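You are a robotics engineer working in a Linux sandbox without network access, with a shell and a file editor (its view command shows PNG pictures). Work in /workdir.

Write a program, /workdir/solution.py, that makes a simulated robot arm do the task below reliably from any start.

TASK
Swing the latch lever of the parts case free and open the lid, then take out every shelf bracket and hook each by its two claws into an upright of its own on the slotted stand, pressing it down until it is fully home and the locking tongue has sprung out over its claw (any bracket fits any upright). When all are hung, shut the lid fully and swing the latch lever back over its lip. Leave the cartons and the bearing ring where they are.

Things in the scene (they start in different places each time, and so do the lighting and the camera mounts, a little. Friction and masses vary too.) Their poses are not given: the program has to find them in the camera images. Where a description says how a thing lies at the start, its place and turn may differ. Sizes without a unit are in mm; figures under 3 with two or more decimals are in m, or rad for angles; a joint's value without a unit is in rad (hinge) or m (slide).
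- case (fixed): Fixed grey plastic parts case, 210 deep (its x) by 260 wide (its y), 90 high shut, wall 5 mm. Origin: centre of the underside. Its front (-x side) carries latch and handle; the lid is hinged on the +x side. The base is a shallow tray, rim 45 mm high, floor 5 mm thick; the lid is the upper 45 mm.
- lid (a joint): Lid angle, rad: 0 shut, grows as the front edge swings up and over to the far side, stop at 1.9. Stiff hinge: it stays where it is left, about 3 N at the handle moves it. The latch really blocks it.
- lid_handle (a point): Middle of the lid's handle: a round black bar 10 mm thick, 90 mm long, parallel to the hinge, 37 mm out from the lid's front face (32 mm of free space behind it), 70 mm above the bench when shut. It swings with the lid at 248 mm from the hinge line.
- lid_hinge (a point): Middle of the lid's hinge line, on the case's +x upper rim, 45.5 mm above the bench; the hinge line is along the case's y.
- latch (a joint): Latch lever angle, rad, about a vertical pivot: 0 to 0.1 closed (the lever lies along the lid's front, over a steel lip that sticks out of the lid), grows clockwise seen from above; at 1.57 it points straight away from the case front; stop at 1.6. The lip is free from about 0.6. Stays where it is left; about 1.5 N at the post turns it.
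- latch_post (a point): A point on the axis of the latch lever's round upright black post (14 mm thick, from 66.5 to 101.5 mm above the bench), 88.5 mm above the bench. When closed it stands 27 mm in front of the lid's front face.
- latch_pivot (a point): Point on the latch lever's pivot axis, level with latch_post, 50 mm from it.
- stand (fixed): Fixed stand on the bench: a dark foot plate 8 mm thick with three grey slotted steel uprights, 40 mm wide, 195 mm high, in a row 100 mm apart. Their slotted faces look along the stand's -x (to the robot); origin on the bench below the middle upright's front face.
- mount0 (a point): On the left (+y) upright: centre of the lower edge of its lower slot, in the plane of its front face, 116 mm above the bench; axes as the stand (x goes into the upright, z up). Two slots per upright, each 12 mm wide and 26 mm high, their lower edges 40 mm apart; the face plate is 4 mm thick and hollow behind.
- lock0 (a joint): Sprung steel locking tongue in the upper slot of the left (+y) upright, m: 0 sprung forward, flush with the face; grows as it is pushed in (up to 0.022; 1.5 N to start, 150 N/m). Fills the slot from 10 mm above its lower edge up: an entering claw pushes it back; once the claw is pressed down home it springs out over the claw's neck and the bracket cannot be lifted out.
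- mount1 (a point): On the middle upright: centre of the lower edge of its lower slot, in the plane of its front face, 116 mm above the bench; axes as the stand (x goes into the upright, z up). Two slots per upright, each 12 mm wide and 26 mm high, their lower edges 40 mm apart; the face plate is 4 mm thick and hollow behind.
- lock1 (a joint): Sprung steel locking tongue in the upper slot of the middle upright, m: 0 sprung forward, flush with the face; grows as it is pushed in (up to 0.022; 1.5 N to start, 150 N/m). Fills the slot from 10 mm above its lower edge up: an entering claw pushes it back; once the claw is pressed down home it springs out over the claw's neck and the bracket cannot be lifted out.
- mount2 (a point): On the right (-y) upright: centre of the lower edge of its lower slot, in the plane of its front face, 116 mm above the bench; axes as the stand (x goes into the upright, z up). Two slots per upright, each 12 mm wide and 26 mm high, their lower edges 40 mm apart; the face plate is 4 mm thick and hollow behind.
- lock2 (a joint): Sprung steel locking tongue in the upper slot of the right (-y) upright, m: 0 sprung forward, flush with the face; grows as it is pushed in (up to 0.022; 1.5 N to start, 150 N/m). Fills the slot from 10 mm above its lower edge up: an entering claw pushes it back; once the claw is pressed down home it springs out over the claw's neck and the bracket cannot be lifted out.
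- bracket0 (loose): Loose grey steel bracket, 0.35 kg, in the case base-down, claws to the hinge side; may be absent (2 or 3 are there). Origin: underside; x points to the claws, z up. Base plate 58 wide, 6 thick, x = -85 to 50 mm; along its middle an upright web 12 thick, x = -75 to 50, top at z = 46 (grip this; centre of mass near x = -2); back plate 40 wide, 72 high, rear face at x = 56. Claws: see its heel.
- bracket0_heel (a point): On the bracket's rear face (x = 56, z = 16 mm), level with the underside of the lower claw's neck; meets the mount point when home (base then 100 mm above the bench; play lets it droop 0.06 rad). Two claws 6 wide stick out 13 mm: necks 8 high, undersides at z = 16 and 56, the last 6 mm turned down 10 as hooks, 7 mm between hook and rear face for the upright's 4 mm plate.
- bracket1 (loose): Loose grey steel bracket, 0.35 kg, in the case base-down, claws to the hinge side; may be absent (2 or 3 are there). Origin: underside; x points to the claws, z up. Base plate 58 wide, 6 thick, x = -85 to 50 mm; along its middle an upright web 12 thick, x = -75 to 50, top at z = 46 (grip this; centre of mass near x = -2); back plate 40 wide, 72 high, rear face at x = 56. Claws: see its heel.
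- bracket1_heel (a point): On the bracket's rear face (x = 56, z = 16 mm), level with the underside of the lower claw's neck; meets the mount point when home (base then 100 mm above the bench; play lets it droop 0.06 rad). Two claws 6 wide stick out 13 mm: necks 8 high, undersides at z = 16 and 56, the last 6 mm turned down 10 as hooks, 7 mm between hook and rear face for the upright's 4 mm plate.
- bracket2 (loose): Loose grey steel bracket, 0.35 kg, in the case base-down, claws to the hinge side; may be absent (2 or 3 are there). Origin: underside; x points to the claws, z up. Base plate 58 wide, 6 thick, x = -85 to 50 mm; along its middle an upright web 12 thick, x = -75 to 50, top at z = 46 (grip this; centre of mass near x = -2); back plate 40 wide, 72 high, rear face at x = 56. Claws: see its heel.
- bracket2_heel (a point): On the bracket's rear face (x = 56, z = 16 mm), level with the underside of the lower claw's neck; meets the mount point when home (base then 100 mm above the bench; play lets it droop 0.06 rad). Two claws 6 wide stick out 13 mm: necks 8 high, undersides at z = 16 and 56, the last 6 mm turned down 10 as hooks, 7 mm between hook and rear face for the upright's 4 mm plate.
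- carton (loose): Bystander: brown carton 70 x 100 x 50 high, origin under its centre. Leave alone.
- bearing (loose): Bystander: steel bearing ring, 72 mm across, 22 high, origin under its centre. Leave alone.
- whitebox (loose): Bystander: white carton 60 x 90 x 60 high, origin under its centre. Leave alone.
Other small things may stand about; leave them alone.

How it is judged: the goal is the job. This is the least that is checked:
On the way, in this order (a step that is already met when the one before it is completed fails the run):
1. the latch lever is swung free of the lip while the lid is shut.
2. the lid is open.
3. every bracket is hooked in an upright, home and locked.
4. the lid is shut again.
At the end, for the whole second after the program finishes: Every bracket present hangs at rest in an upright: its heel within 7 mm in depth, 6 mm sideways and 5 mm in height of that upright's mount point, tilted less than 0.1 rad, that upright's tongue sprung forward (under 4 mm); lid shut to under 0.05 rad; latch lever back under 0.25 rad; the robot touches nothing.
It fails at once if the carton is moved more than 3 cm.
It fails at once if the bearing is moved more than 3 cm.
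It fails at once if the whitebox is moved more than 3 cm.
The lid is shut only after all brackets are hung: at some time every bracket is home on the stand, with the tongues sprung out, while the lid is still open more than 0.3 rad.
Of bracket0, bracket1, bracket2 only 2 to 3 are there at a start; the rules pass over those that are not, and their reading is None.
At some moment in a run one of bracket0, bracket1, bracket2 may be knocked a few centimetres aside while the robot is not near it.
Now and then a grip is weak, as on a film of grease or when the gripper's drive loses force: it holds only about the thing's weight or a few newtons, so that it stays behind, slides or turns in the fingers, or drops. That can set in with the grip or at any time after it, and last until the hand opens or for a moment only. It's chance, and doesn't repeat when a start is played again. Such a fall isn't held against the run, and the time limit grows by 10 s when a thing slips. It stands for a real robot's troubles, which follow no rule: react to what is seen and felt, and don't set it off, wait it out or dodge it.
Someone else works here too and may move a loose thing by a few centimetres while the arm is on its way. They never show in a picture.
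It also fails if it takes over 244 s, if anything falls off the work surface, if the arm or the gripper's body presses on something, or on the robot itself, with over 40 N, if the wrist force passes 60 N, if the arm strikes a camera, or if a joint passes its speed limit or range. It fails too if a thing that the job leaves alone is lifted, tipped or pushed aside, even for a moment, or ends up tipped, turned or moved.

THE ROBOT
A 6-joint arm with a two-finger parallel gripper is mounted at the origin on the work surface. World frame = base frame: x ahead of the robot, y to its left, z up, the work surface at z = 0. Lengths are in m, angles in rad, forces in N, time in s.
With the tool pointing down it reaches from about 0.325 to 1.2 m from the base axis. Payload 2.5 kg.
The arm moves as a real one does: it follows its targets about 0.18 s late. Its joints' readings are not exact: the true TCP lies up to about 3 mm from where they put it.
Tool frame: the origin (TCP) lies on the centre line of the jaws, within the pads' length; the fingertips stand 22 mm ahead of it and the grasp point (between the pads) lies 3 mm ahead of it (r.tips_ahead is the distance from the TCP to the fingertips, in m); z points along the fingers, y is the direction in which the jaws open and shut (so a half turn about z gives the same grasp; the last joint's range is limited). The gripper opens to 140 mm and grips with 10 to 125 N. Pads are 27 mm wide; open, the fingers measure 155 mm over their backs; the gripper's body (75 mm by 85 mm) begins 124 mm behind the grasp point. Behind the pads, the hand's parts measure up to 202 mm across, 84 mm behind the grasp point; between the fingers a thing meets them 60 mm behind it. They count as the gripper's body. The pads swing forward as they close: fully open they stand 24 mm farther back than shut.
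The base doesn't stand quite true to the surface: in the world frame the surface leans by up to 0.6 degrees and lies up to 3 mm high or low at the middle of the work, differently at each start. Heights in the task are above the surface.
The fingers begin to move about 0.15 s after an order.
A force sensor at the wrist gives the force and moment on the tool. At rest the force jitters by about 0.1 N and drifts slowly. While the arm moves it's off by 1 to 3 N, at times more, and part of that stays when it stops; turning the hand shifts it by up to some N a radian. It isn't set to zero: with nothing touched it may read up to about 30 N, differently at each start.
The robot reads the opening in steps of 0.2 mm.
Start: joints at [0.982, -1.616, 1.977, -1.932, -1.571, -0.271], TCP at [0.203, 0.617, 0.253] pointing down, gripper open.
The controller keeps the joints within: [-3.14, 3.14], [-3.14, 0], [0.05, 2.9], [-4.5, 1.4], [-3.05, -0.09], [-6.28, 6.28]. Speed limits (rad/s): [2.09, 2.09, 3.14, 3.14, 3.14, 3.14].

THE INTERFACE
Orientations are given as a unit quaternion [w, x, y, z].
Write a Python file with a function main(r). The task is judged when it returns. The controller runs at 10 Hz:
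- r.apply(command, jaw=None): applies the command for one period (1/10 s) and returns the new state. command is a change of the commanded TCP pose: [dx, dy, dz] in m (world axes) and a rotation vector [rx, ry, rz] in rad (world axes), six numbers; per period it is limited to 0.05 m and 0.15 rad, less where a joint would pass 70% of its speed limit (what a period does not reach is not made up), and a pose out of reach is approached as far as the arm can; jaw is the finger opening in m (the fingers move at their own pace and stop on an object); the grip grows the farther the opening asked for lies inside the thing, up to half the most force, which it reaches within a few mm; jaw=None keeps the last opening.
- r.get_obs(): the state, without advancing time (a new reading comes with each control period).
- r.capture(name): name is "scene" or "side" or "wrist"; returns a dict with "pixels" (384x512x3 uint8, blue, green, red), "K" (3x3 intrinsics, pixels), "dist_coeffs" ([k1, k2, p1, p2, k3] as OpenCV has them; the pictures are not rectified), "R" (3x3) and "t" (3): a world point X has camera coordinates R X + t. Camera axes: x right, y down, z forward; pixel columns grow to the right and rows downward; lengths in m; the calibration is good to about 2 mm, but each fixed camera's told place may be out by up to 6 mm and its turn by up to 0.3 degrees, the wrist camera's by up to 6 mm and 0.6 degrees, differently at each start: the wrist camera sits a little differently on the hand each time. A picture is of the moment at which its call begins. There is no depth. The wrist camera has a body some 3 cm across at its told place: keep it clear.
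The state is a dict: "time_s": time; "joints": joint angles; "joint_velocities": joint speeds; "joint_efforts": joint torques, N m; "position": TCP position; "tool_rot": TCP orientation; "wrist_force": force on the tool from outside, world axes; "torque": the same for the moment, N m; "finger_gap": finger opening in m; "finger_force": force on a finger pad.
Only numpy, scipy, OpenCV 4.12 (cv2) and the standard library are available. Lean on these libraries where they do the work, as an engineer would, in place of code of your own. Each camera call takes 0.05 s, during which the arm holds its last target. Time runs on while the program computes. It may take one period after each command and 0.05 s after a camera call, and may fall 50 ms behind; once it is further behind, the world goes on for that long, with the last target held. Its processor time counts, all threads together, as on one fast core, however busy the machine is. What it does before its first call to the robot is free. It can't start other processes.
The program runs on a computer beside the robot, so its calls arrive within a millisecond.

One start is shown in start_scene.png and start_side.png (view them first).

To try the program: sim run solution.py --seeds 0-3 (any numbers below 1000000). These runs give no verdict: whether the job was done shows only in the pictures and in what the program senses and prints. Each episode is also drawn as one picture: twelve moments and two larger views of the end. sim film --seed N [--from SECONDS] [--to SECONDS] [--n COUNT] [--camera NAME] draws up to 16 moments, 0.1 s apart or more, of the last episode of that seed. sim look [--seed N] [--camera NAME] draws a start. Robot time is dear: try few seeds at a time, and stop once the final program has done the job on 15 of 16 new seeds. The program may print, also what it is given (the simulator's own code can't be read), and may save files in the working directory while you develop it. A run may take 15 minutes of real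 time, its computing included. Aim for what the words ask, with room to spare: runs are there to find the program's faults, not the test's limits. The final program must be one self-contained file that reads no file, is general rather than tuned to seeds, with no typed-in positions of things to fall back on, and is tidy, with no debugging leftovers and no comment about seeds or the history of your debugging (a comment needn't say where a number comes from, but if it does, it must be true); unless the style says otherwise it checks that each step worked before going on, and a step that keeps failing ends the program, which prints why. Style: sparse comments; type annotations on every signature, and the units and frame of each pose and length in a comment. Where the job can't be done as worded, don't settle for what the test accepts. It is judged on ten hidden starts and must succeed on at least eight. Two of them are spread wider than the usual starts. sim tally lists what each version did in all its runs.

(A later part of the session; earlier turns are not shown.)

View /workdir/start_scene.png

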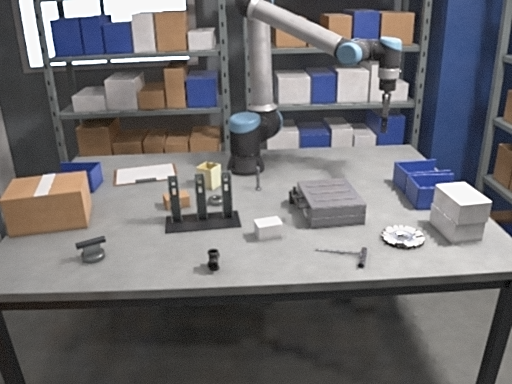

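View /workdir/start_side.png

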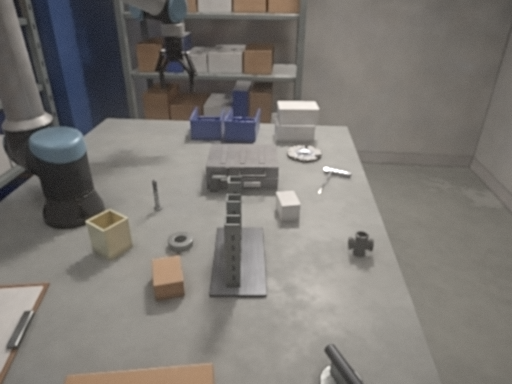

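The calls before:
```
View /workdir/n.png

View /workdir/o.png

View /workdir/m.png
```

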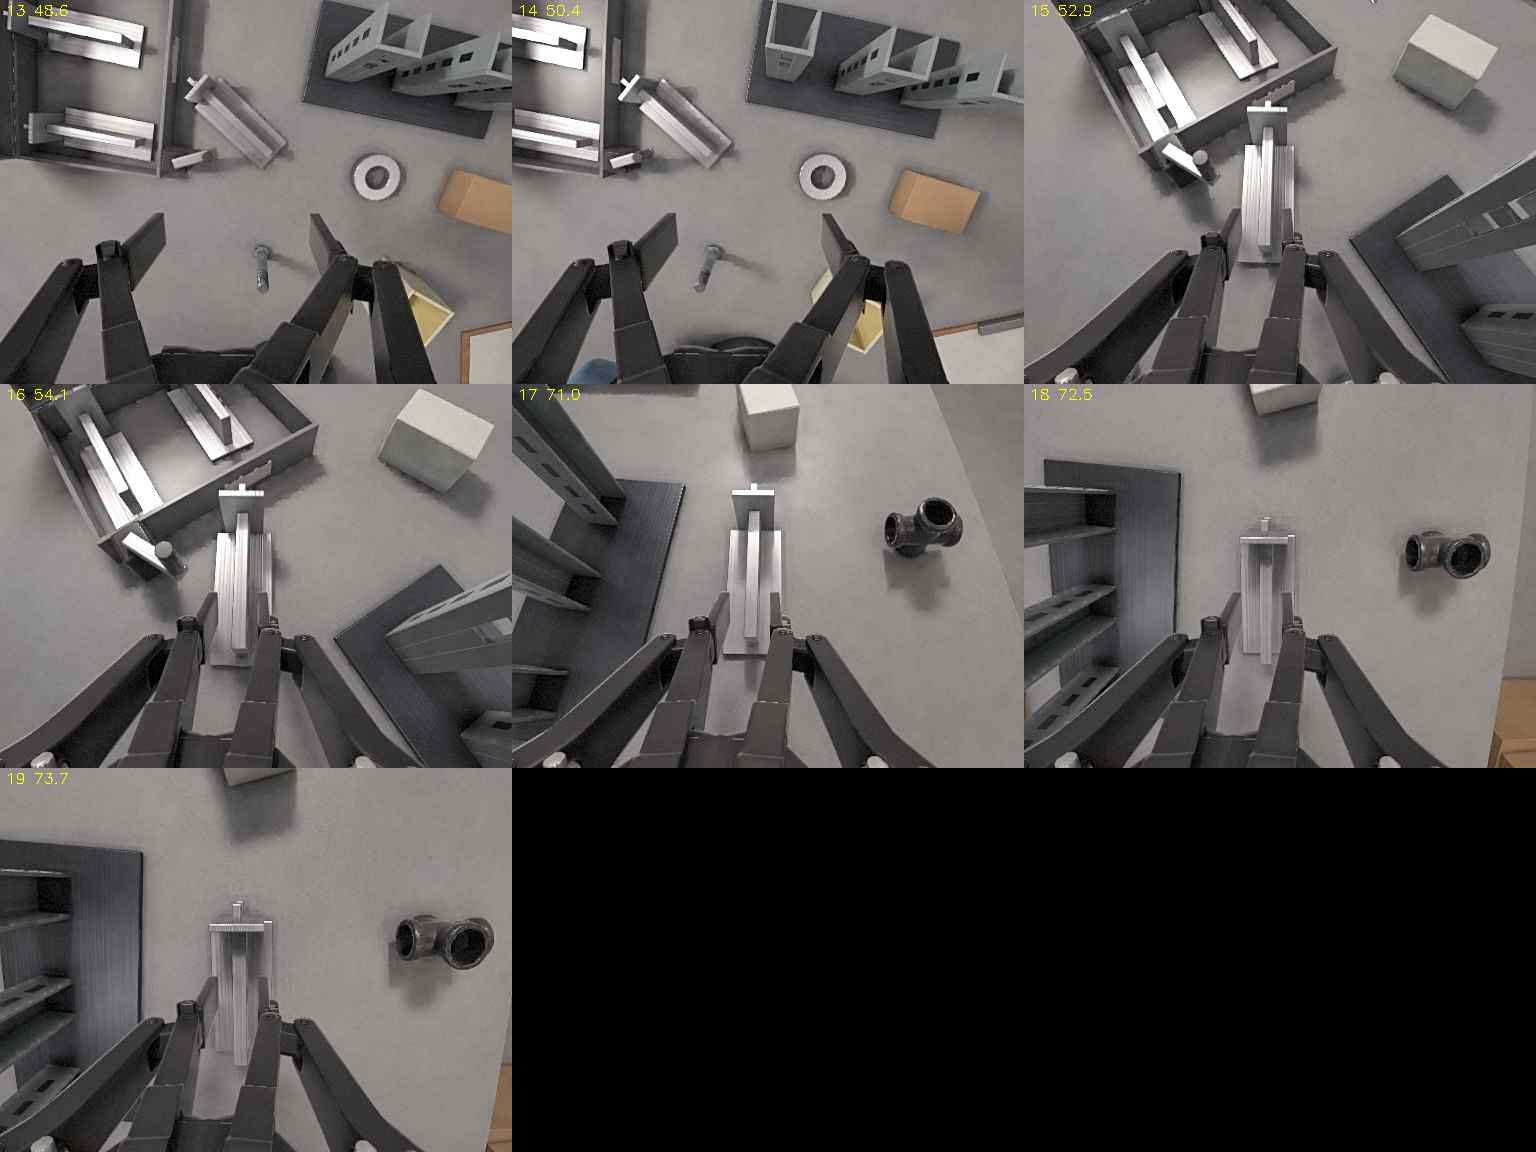

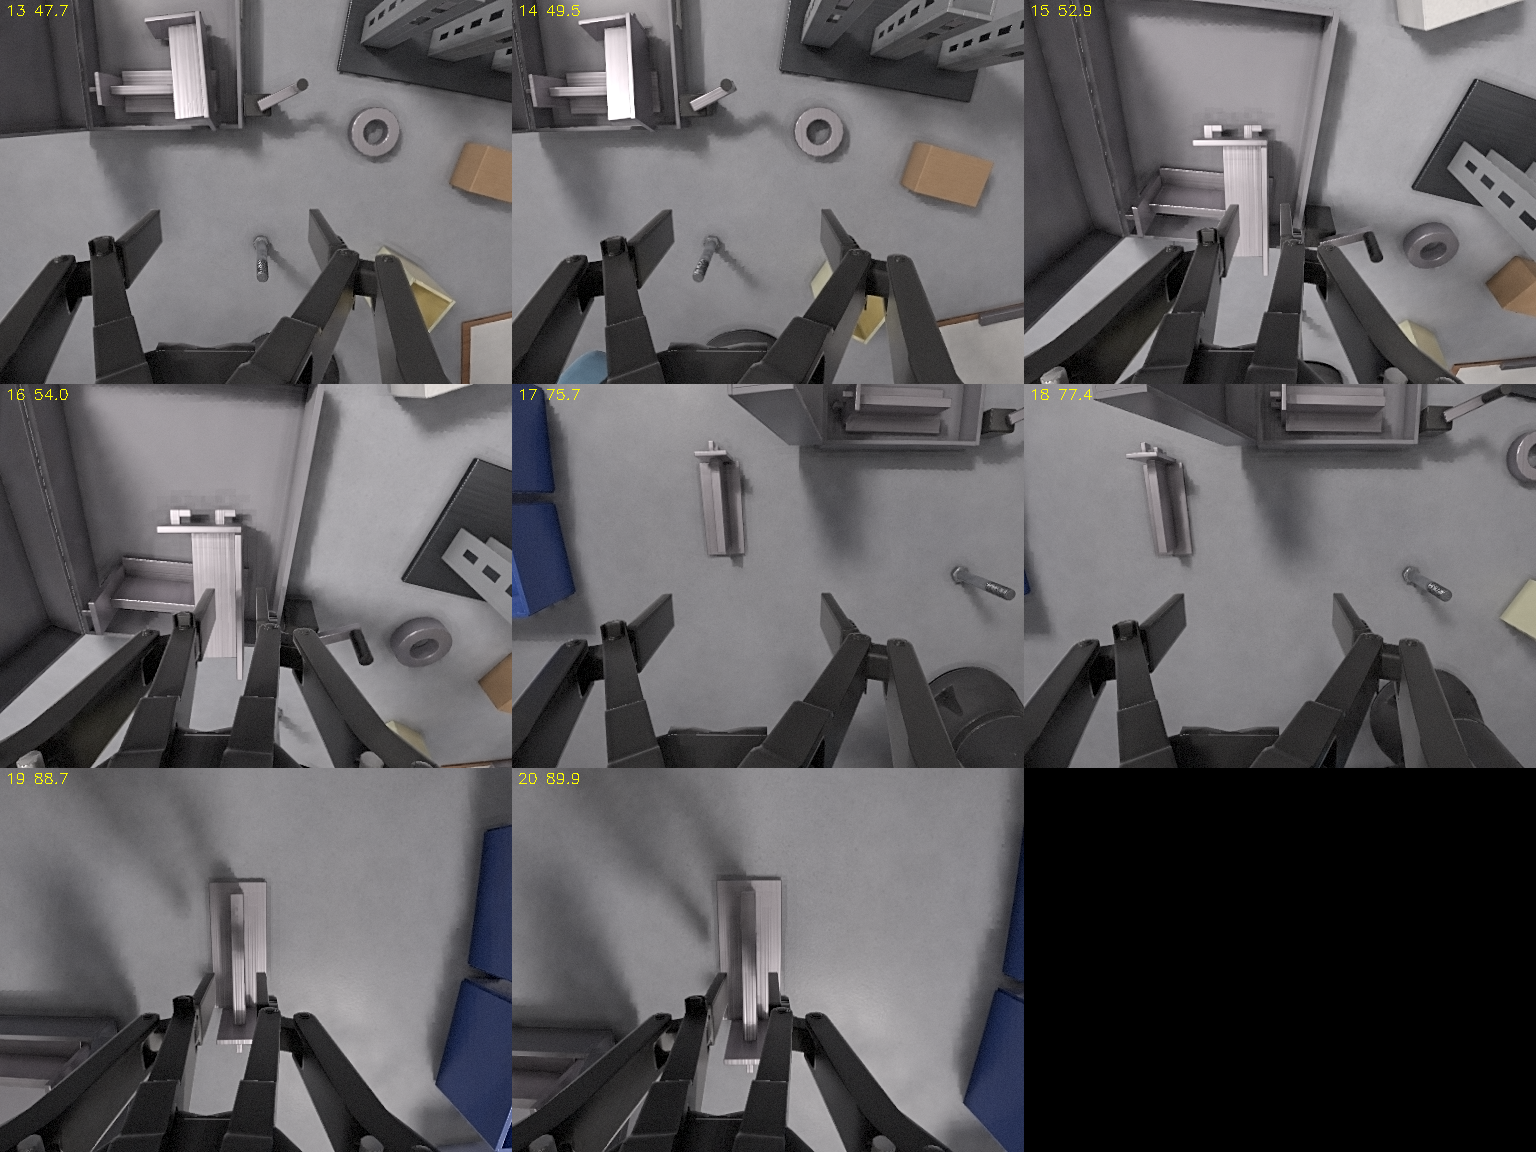

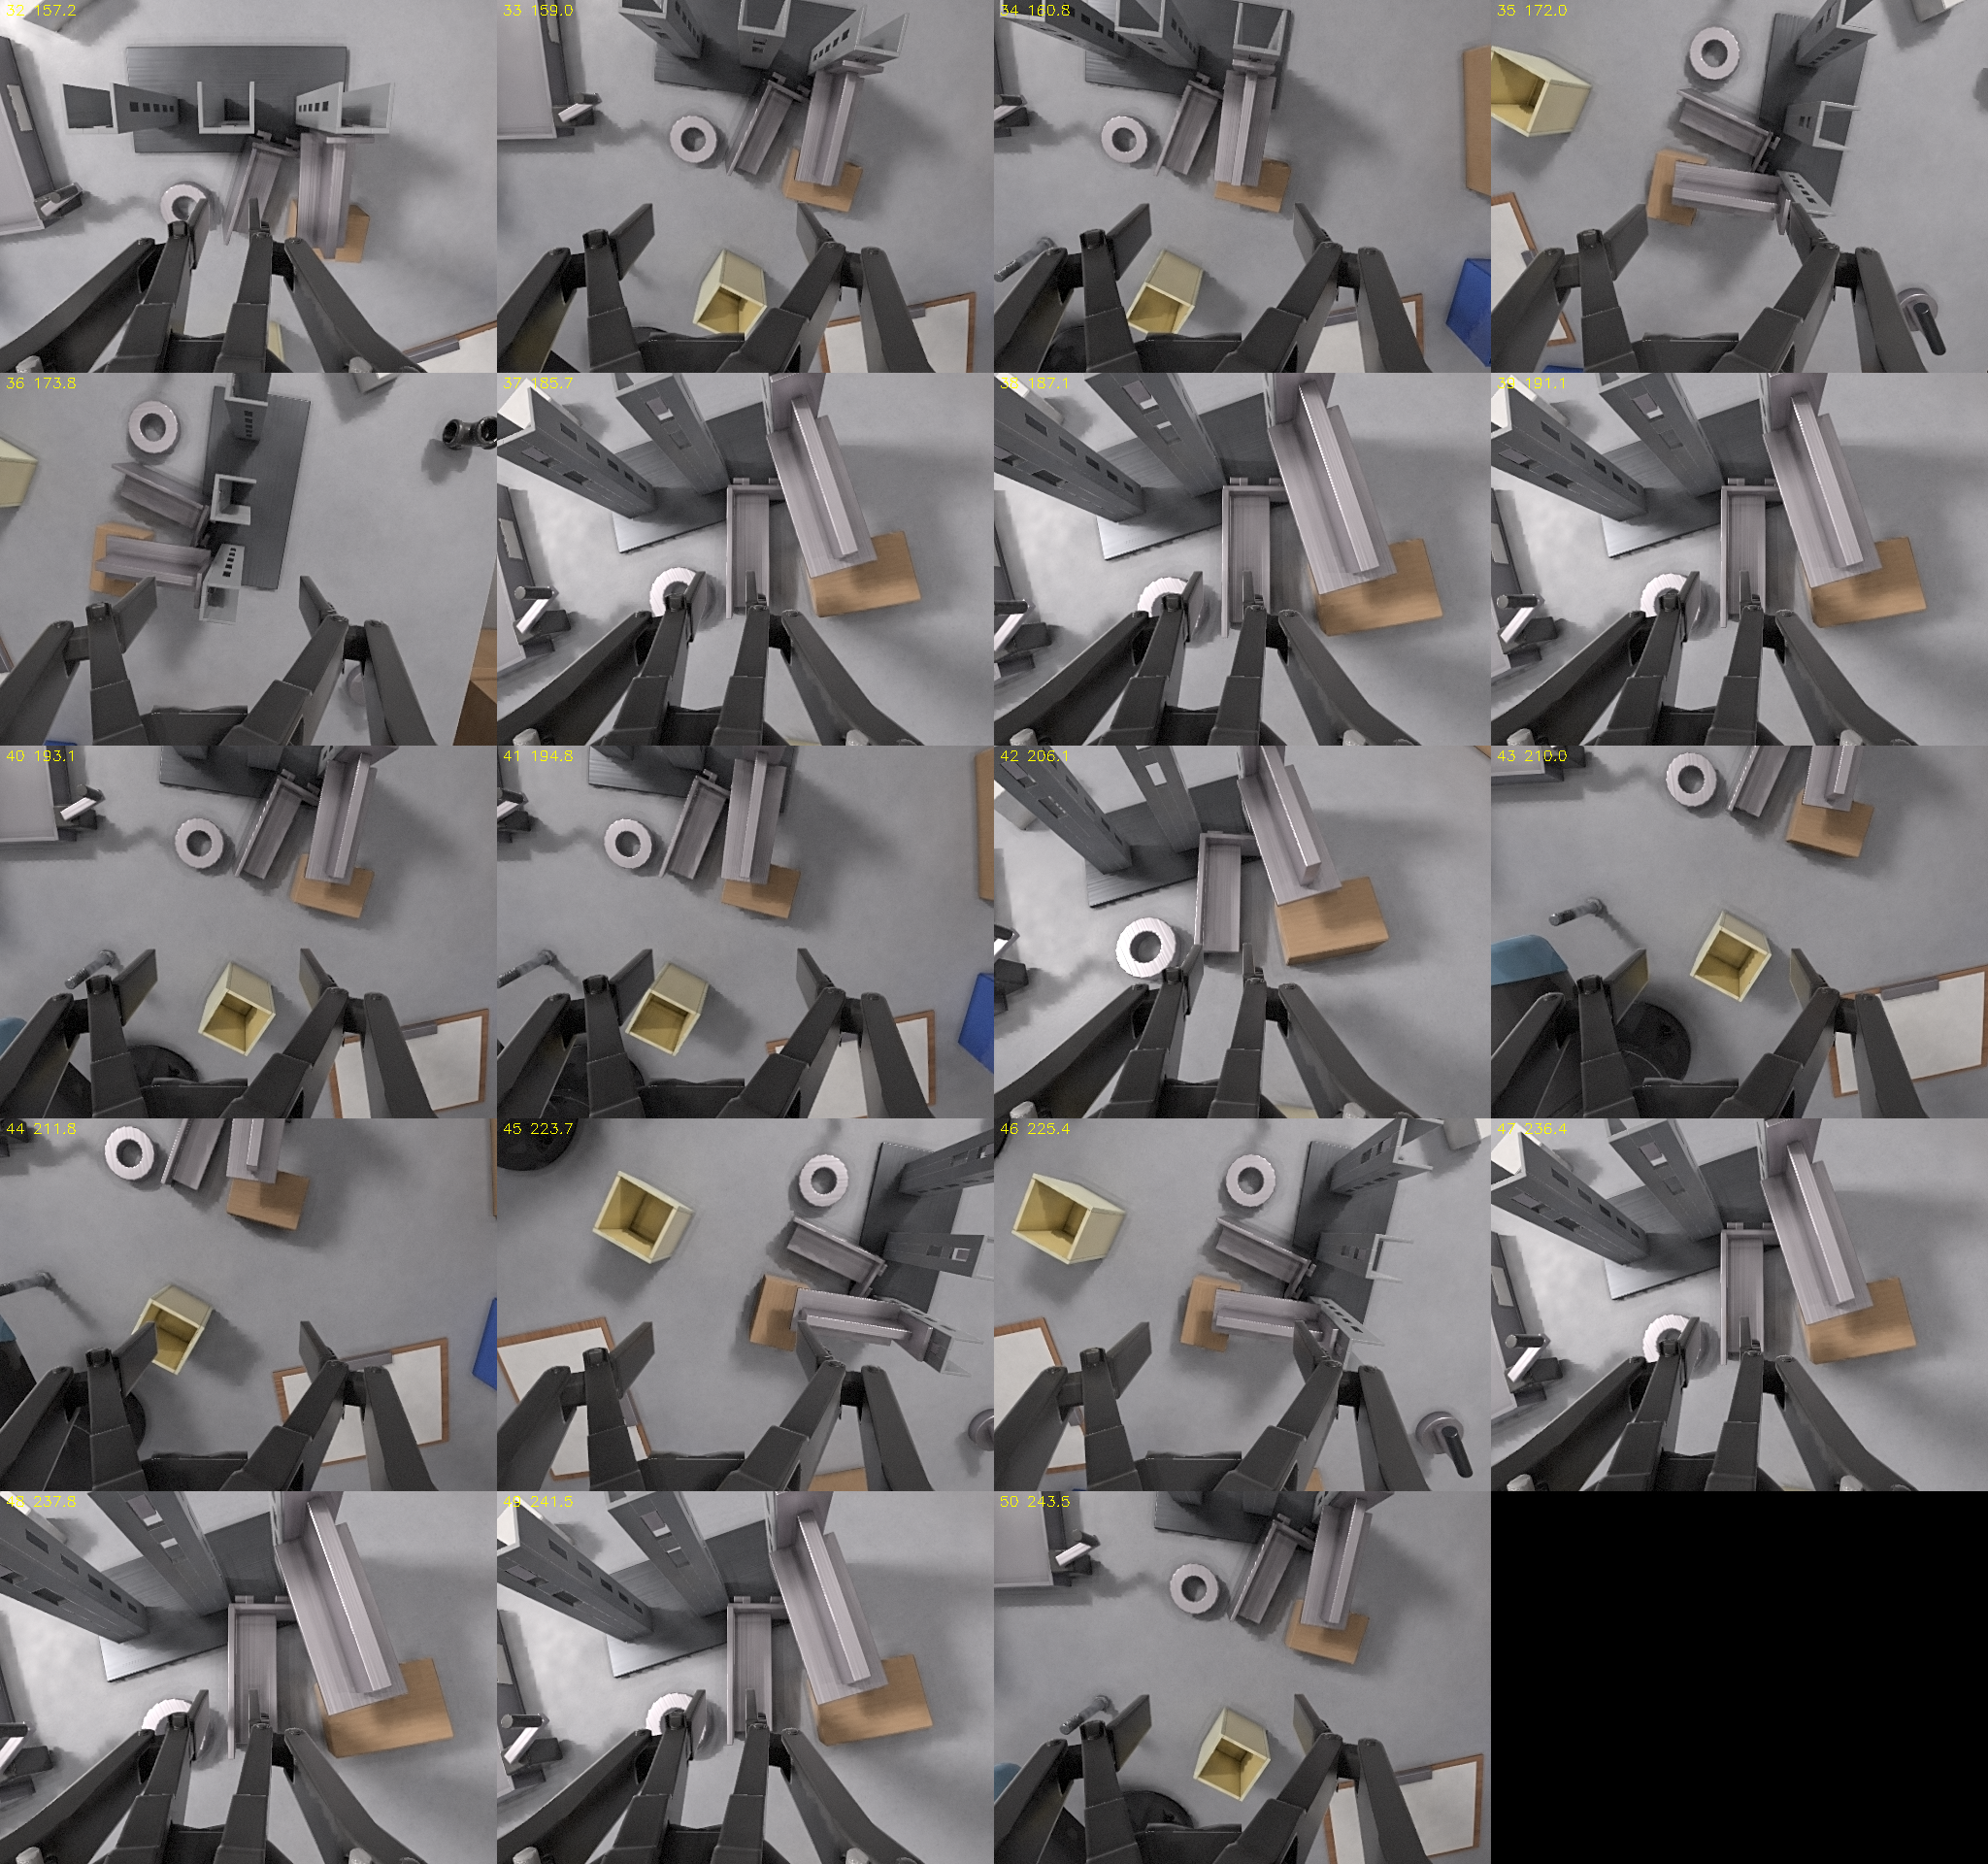

